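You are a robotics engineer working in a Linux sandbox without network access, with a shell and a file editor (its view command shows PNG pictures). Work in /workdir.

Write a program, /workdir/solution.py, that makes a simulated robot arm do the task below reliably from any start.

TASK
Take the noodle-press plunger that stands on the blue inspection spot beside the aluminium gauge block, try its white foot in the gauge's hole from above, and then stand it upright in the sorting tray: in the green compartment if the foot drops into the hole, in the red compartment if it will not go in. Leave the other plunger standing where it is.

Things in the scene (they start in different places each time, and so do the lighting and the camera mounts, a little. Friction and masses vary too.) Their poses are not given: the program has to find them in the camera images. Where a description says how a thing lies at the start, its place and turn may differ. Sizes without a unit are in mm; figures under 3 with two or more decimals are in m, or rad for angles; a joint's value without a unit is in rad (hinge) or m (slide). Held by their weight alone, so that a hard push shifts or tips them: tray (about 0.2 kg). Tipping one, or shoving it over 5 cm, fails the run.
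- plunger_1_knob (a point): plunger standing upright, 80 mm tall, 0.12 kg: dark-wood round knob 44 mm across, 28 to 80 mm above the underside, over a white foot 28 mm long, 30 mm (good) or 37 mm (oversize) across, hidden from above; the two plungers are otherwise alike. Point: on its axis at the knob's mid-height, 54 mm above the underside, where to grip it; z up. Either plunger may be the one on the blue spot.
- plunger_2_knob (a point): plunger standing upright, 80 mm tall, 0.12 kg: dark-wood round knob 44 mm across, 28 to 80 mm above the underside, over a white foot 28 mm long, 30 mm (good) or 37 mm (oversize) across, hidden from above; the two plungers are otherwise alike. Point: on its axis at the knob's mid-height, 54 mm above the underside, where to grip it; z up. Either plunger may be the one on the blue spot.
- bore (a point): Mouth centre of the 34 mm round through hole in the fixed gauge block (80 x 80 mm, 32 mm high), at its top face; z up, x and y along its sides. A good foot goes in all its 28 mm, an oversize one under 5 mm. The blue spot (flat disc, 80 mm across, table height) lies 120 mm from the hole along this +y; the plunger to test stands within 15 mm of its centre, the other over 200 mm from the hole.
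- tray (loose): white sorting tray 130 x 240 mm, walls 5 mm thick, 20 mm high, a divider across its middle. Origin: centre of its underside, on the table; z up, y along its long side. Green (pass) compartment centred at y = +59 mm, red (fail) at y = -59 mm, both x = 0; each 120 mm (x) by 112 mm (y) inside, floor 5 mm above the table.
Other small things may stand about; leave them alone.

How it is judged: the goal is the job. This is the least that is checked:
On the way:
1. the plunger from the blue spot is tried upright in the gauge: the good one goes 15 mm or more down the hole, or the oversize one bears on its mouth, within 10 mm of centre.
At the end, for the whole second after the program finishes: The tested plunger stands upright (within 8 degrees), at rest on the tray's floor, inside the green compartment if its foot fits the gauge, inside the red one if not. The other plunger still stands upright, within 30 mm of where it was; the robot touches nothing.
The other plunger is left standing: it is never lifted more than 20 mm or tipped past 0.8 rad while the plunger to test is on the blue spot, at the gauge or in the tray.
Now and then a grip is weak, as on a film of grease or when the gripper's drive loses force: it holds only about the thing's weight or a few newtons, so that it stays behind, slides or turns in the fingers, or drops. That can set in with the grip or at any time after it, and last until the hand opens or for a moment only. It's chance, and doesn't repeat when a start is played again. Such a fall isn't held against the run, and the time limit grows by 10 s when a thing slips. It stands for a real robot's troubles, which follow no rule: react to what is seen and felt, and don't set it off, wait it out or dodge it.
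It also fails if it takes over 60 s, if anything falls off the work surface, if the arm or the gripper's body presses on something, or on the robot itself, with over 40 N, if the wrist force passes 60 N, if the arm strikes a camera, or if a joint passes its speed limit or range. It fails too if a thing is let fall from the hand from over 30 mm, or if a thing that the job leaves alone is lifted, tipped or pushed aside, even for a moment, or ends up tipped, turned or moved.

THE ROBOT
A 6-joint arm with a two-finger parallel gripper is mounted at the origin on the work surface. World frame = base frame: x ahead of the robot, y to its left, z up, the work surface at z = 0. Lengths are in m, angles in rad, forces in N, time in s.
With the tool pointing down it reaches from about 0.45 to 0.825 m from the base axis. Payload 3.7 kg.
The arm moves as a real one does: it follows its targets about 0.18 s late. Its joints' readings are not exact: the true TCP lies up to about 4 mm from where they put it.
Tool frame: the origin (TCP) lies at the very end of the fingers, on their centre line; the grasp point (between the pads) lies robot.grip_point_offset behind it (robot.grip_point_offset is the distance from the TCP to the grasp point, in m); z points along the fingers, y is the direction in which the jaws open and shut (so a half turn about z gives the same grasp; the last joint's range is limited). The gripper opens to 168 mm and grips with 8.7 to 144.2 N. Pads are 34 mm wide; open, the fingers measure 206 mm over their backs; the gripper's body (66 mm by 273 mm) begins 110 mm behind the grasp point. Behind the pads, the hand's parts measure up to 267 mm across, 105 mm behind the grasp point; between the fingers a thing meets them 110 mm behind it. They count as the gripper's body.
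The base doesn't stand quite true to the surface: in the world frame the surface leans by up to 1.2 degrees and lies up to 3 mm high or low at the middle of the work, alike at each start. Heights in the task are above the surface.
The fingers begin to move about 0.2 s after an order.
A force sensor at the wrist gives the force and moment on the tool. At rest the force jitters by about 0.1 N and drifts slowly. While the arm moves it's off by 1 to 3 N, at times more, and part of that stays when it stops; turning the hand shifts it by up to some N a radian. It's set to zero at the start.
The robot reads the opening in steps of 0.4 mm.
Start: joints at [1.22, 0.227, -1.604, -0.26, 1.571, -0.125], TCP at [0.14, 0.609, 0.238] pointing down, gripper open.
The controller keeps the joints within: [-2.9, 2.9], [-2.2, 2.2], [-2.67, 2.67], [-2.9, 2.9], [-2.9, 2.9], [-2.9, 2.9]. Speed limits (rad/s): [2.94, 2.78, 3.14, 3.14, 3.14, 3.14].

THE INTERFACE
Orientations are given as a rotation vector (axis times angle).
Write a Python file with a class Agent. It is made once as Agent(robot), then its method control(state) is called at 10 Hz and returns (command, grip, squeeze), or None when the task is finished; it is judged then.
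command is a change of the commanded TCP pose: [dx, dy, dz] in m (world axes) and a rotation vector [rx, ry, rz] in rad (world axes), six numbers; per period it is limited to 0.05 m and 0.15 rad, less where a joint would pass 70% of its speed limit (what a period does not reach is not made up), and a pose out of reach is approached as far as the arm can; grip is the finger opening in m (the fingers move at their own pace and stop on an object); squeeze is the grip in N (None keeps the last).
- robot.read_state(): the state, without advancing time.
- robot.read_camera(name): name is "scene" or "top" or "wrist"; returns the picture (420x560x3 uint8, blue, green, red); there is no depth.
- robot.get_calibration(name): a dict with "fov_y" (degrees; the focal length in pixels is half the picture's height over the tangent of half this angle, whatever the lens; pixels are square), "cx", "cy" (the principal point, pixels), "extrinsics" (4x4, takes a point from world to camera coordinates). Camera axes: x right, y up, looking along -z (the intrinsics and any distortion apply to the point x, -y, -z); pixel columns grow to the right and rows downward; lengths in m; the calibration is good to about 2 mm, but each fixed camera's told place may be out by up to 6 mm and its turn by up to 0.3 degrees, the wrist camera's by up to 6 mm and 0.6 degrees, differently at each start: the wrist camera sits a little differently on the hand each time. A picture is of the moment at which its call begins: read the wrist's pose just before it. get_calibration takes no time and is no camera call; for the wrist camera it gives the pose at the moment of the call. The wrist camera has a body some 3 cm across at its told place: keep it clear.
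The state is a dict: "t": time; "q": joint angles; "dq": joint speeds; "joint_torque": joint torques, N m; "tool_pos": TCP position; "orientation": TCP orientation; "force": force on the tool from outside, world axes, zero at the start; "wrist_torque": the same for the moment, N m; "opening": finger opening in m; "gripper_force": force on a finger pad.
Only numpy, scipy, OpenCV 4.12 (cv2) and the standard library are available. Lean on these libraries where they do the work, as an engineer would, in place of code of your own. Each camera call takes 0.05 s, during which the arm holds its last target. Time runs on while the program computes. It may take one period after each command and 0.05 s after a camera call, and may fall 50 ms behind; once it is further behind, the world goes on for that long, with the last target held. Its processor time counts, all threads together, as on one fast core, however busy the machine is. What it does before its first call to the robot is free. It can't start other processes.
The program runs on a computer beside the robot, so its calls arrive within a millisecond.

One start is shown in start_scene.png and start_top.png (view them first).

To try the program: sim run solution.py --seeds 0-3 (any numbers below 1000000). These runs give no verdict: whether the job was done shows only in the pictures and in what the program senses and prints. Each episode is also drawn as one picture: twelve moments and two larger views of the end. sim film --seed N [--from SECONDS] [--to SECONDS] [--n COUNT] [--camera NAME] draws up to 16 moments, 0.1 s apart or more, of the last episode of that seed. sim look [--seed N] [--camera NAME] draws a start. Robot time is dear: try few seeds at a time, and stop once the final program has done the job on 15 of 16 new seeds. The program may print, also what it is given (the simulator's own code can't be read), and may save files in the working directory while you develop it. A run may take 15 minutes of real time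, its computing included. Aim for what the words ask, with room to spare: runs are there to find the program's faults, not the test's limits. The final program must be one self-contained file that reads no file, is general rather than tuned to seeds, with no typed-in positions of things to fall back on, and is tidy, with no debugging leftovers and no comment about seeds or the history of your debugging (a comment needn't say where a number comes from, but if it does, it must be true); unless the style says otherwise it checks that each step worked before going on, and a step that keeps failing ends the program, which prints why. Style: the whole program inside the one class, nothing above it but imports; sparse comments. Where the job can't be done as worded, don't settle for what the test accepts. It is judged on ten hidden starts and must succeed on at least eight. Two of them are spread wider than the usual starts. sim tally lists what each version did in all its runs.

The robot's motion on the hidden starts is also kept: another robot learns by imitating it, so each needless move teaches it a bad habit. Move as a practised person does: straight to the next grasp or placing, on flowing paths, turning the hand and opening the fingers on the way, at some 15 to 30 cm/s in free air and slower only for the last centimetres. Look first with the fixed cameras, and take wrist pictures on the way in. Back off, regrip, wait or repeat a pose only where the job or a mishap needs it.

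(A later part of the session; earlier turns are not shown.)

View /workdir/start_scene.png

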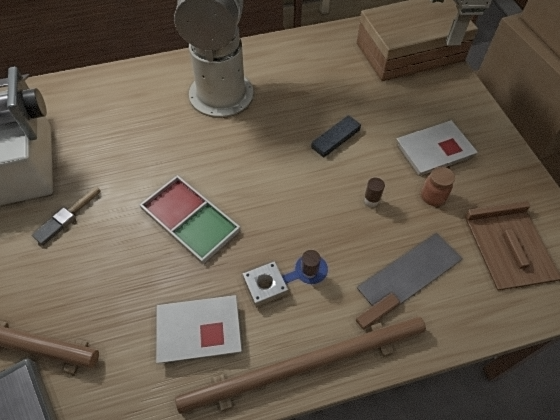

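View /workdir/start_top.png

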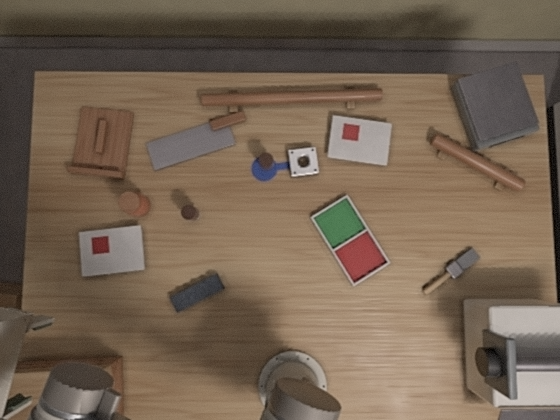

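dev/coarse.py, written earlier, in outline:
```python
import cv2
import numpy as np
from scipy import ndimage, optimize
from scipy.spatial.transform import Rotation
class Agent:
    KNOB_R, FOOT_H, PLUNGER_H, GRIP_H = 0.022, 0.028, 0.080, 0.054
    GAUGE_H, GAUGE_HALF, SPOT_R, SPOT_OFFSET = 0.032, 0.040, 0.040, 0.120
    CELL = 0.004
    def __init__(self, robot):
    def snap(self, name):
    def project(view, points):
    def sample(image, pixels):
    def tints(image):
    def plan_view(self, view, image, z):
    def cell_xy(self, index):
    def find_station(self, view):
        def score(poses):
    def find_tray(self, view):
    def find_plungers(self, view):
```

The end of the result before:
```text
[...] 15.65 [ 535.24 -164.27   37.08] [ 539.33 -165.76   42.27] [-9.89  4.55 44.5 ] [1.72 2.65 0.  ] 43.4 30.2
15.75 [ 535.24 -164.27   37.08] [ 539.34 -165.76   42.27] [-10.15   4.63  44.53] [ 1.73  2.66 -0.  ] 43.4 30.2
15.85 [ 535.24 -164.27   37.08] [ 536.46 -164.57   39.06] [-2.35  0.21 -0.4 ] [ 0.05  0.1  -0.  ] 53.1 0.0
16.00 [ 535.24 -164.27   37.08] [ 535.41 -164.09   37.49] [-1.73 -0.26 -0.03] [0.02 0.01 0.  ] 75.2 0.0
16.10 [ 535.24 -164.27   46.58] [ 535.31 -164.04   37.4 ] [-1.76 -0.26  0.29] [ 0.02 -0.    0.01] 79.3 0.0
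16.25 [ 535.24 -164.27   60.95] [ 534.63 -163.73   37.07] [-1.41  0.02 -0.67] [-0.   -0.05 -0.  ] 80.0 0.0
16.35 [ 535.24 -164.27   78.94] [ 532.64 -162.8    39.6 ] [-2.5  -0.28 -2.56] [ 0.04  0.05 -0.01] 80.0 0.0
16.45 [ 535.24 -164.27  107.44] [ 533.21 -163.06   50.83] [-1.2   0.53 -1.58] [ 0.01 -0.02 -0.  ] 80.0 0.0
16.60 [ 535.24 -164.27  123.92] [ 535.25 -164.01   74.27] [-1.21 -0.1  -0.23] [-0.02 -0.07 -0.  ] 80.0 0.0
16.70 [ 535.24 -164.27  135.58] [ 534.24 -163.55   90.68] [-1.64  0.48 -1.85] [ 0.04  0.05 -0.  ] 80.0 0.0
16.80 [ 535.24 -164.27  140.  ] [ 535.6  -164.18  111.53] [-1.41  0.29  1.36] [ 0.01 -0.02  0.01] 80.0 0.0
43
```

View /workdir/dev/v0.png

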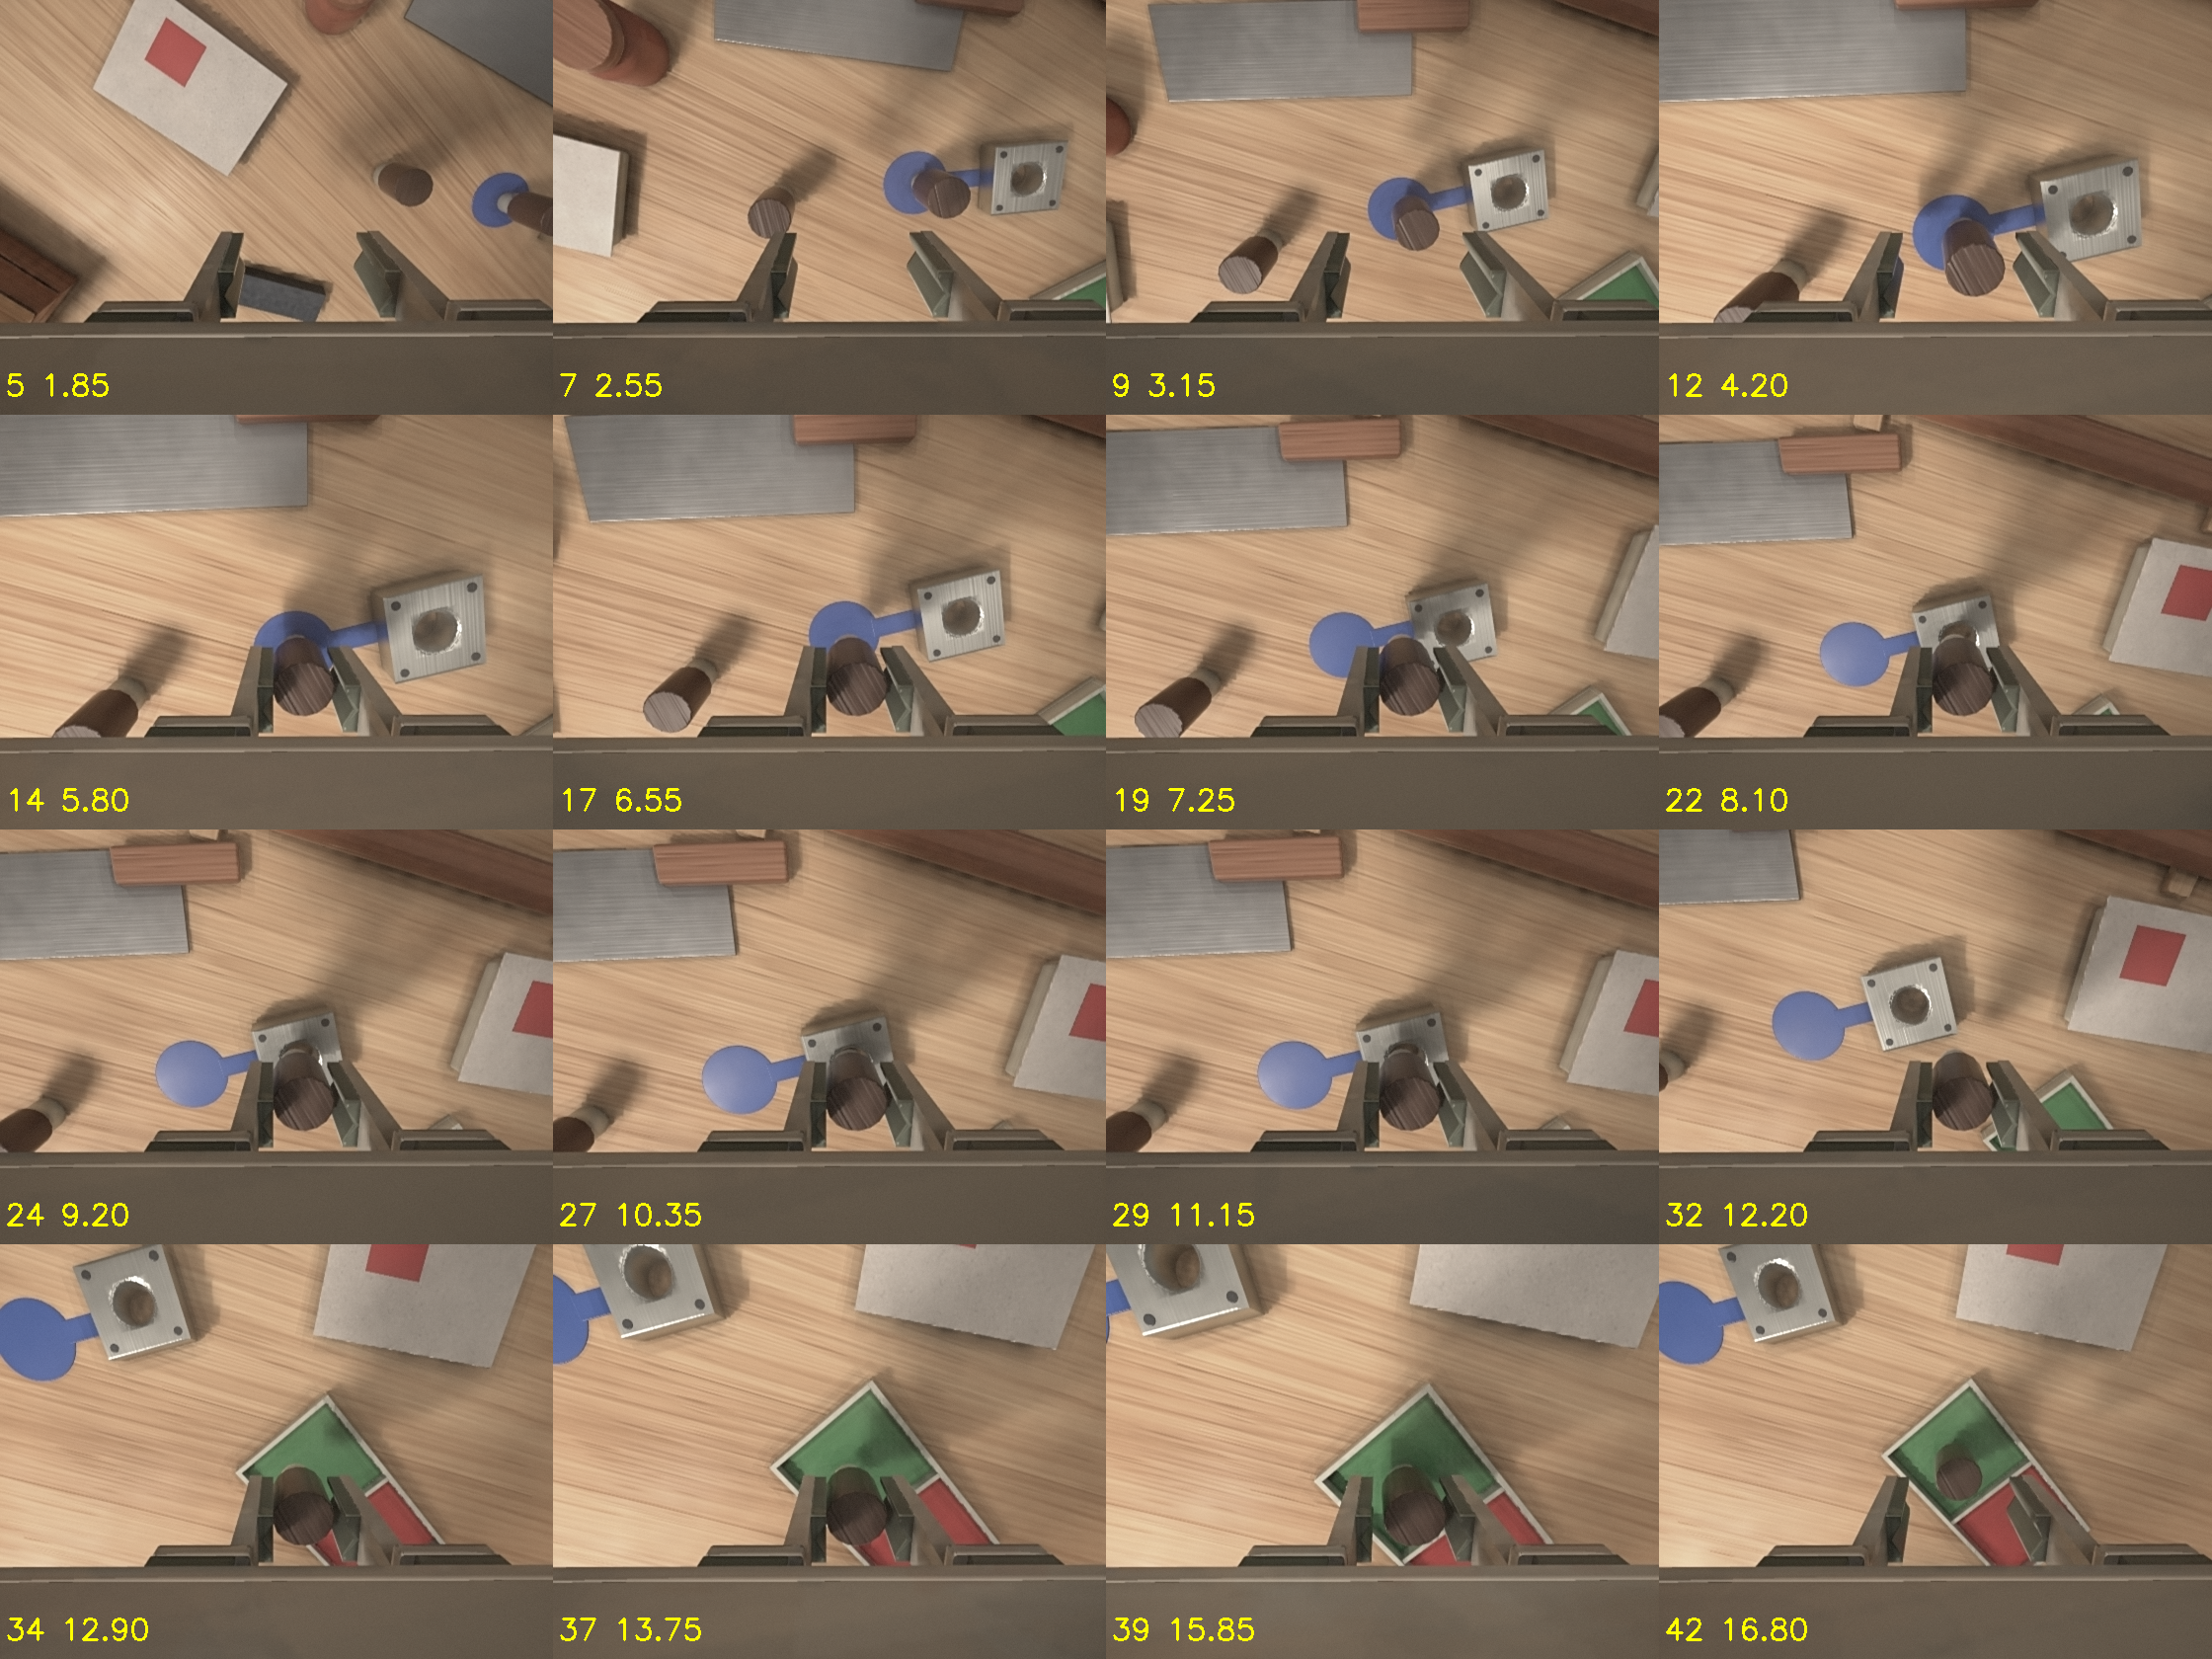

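```bash
cd /workdir; cat > dev/ba.py <<'E'
import sys,pickle,cv2,numpy as np
from scipy.optimize import least_squares
from scipy.spatial.transform import Rotation as R
sys.path.insert(0,'dev');import coarse
A=coarse.Agent;np.set_printoptions(precision=3,suppress=True,linewidth=200)
L,V=pickle.load(open('dev/ex.pkl','rb'));V=V[2:]
cv2.imwrite('dev/v0.png',np.vstack([np.hstack([cv2.resize(V[i]['image'][130:330,230:510],None,fx=3,fy=3,interpolation=cv2.INTER_CUBIC) for i in r]) for r in ((10,14),(22,27))]))
def dots(g):
    c,s=np.cos(g[3]),np.sin(g[3]);q=np.array([[1,1],[1,-1],[-1,-1],[-1,1]])*g[4]
    return np.c_[q@np.array([[c,s],[-s,c]])+g[:2],g[2]+0*q[:,0]]
g=np.array([.652,.042,.031,np.arctan2(.1,-.06),.03]);obs=[]
for i,v in enumerate(V):
    if i<7:continue
    gr=np.log(v['image'][...,1].astype(np.float32)+5)
    P=A.project(v,dots(g))
    r=v['focal']*.0035/(v['pose'][2,3]-.03)
    d=cv2.GaussianBlur(gr,(0,0),r*1.0)-cv2.GaussianBlur(gr,(0,0),r*.7)
    for k,p in enumerate(P):
        x,y=np.round(p).astype(int)
        if not(12<x<548 and 12<y<232 or (i<19 and y<300 and 12<x<548 and i not in(12,13))):continue
        w=d[y-9:y+10,x-9:x+10];a,b=np.unravel_index(w.argmax(),w.shape);x+=b-9;y+=a-9
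        n=int(r*1.3+1.5);w=gr[y-n:y+n+1,x-n:x+n+1];w=np.exp(w);t=(np.percentile(w,80)+w.min())/2
        m=np.clip((t-w)/(t-w.min())*1.5+.5,0,1);yy,xx=np.mgrid[-n:n+1,-n:n+1];m*=np.hypot(xx,yy)<=n
        obs.append((i,k,x+(m*xx).sum()/m.sum(),y+(m*yy).sum()/m.sum(),np.sqrt(m.sum()/np.pi)/r*3.5))
obs=np.array(obs);print(np.median(obs[:,4]))
def res(x,usek):
    D=dots(x[:5]);D[:,2]+=(D[:,:2]-x[:2])@x[12:14];o=[]
    for i,k,u,w,_ in obs:
        v=V[int(i)];l=(D[int(k)]-v['pose'][:3,3])@v['pose'][:3,:3];l=R.from_rotvec(x[8:11]).apply(l+x[5:8]);p=l[:2]/l[2]
        o+=list(v['centre']+v['focal']*p*(1+usek*x[11]*p@p if 0 else 1+usek*x[11]*(p@p))-[u,w])
    return np.r_[o,x[5:8]/.004*.3,x[8:11]/.007*.3,x[11]*.1,x[12:14]/.015*.3]
for usek in (0,1):
    s=least_squares(res,np.r_[g,np.zeros(9)],args=(usek,),loss='soft_l1',f_scale=.3,x_scale=.01)
    print(s.x*1e3,np.median(abs(s.fun)),s.cost)
for o,r in zip(obs,s.fun[:-9].reshape(-1,2)):print(o[:4],r,end=' | ' if o[1]<3 else '\n')
E
python3 dev/ba.py
```

View /workdir/dev/v0.png

```text
3.8072021559881475
[ 653.47    36.544   31.057 2106.76    30.87    -5.91     3.271    0.331   -3.56    -5.529   -8.839    0.     -10.525   13.031] 0.08315996571829487 1.9664921475050978
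[ 653.094   36.242   31.063 2106.833   30.867   -6.122    2.84     0.332   -3.546   -5.378   -8.855    1.094  -10.396   13.251] 0.08452446350992204 1.9452887953299858
[  7.      0.    451.731 210.166] [ 0.036 -0.099] | [  7.      1.    455.991 156.076] [-0.008  0.1  ] | [  7.      2.    512.447 150.762] [-0.078  0.05 ] | [  7.      3.    505.256 205.08 ] [ 0.015 -0.062]
[  8.      0.    401.608 221.554] [ 0.012 -0.179] | [  8.      1.    397.063 167.553] [-0.039 -0.187] | [  8.      2.    455.332 155.781] [-0.16  -0.066] | [  8.      3.    456.81  210.728] [-0.04  -0.058]
[  9.      0.    384.168 227.869] [ 0.054 -0.178] | [  9.      1.    376.543 174.113] [-0.086 -0.179] | [  9.      2.    434.987 160.158] [-0.044 -0.119] | [  9.      3.    439.802 215.145] [-0.097 -0.17 ]
[ 10.      0.    381.528 234.311] [-0.138 -0.95 ] | [ 10.      1.    372.874 179.127] [-0.157 -0.118] | [ 10.      2.    432.141 164.442] [-0.063 -0.052] | [ 10.      3.    437.797 220.18 ] [-0.085 -0.204]
[ 11.      0.    393.152 245.927] [ 0.863 -0.804] | [ 11.      1.    385.125 184.664] [-0.079 -0.071] | [ 11.      2.    452.228 168.1  ] [ 0.135 -0.025] | [ 11.      3.    457.454 230.183] [-0.05   0.021]
[ 12.      1.    398.567 191.877] [-0.064 -0.235] | [ 12.      2.    474.257 172.958] [0.14  0.184] | [ 13.      1.    399.698 193.821] [ 0.071 -0.259] | [ 13.      2.    476.439 174.686] [0.124 0.151] | [ 14.      0.    409.557 261.214] [0.1   0.053] | [ 14.      1.    400.374 193.29 ] [0.125 0.013] | [ 14.      2.    477.603 174.275] [0.096 0.218] | [ 14.      3.    481.448 244.356] [0.291 0.162]
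[ 15.      0.    409.54  261.233] [0.118 0.034] | [ 15.      1.    400.348 193.29 ] [0.152 0.012] | [ 15.      2.    477.584 174.268] [0.116 0.224] | [ 15.      3.    481.46  244.377] [0.279 0.14 ]
[ 16.      0.    405.161 253.62 ] [0.101 0.07 ] | [ 16.      1.    396.094 187.944] [ 0.218 -0.037] | [ 16.      2.    470.574 169.658] [0.095 0.106] | [ 16.      3.    474.747 237.381] [0.035 0.143]
[ 17.      0.    388.346 240.784] [-0.101 -0.141] | [ 17.      1.    379.269 182.98 ] [-0.012 -0.247] | [ 17.      2.    443.19  167.021] [-0.079 -0.037] | [ 17.      3.    448.689 226.396] [-0.092 -0.075]
[ 18.      0.    376.513 240.965] [-0.072 -0.033] | [ 18.      1.    366.9   183.867] [ 0.099 -0.171] | [ 18.      2.    430.248 168.212] [-0.091 -0.021] | [ 18.      3.    436.057 226.847] [0.071 0.001]
[ 19.      1.    316.072 195.607] [-0.116 -0.087] | [ 19.      2.    377.93  180.199] [-0.058 -0.006] | [ 20.      1.    272.48  205.495] [-0.18   0.004] | [ 20.      2.    333.435 190.337] [-0.171  0.046] | [ 21.      1.    266.568 206.914] [-0.104  0.029] | [ 21.      2.    327.345 192.032] [-0.11  -0.021] | [ 22.      1.    266.277 206.941] [-0.115  0.047] | [ 22.      2.    327.138 192.046] [-0.221  0.002] | [ 23.      1.    265.502 208.547] [-0.106  0.094] | [ 23.      2.    327.491 193.353] [-0.118  0.015] | [ 24.      1.    265.305 210.963] [-0.218  0.031] | [ 24.      2.    328.767 195.145] [0.06  0.161] | [ 25.      1.    264.899 213.493] [-0.1    0.088] | [ 25.      2.    330.379 197.385] [0.014 0.079] | [ 26.      1.    264.47  215.114] [-0.219  0.087] | [ 26.      2.    329.854 199.061] [-0.061  0.013] | [ 27.     1.   261.79 216.11] [-0.076 -0.   ] | [ 27.      2.    327.585 199.798] [-0.038 -0.023] | [ 28.      1.    261.369 215.113] [-0.215  0.064] | [ 28.      2.    327.529 198.708] [ 0.022 -0.048] | [ 29.      1.    263.621 211.386] [-0.128  0.088] | [ 29.      2.    329.04  195.187] [-0.017  0.072] | [ 30.      1.    265.253 206.718] [-0.131 -0.026] | [ 30.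      2.    325.528 191.787] [-0.198  0.014] | [ 31.      1.    258.71  197.067] [-0.112  0.092] | [ 31.      2.    319.501 182.291] [-0.328 -0.013] | [ 32.      0.    233.098 214.861] [-0.114  0.081] | [ 32.      1.    214.678 155.242] [0.109 0.147] | [ 32.      2.    277.281 139.283] [-0.051  0.089] | [ 32.      3.    292.117 200.26 ] [-0.087  0.151]
[ 33.      0.    172.224 157.891] [-0.036 -0.007] | [ 33.      1.    148.837  90.984] [0.088 0.061] | [ 33.      2.    214.239  73.162] [0.284 0.114] | [ 33.      3.    233.946 141.792] [0.102 0.071]
[ 34.      0.    115.521 104.782] [ 0.017 -0.081] | [34.     1.    86.672 30.577] [0.386 0.056] | [ 34.      3.    179.861  87.137] [0.13  0.034]
[ 35.      0.    101.381  91.848] [ 0.083 -0.01 ] | [ 35.      3.    166.32   73.888] [0.21  0.026]
[36.     0.    93.099 85.707] [ 0.033 -0.055] | [ 36.      3.    159.891  67.496] [0.093 0.039]
[37.     0.    75.117 80.357] [-0.022  0.02 ] | [ 37.      3.    148.272  60.318] [ 0.055 -0.074]
[38.     0.    44.71  80.252] [0.01 0.06] | [ 38.      3.    127.376  57.794] [ 0.085 -0.015]
[39.     0.    43.705 75.918] [-0.118 -0.008] | [ 39.      3.    127.399  52.765] [0.088 0.013]
[40.     0.    42.941 73.994] [-0.111  0.074] | [ 40.      3.    127.286  50.655] [ 0.037 -0.013]
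[41.     0.    58.301 74.187] [-0.005 -0.048] | [ 41.      3.    137.822  51.995] [ 0.06  -0.052]
[ 42.      0.    102.05   86.496] [ 0.035 -0.121] | [ 42.      3.    165.158  69.078] [0.146 0.053]
```

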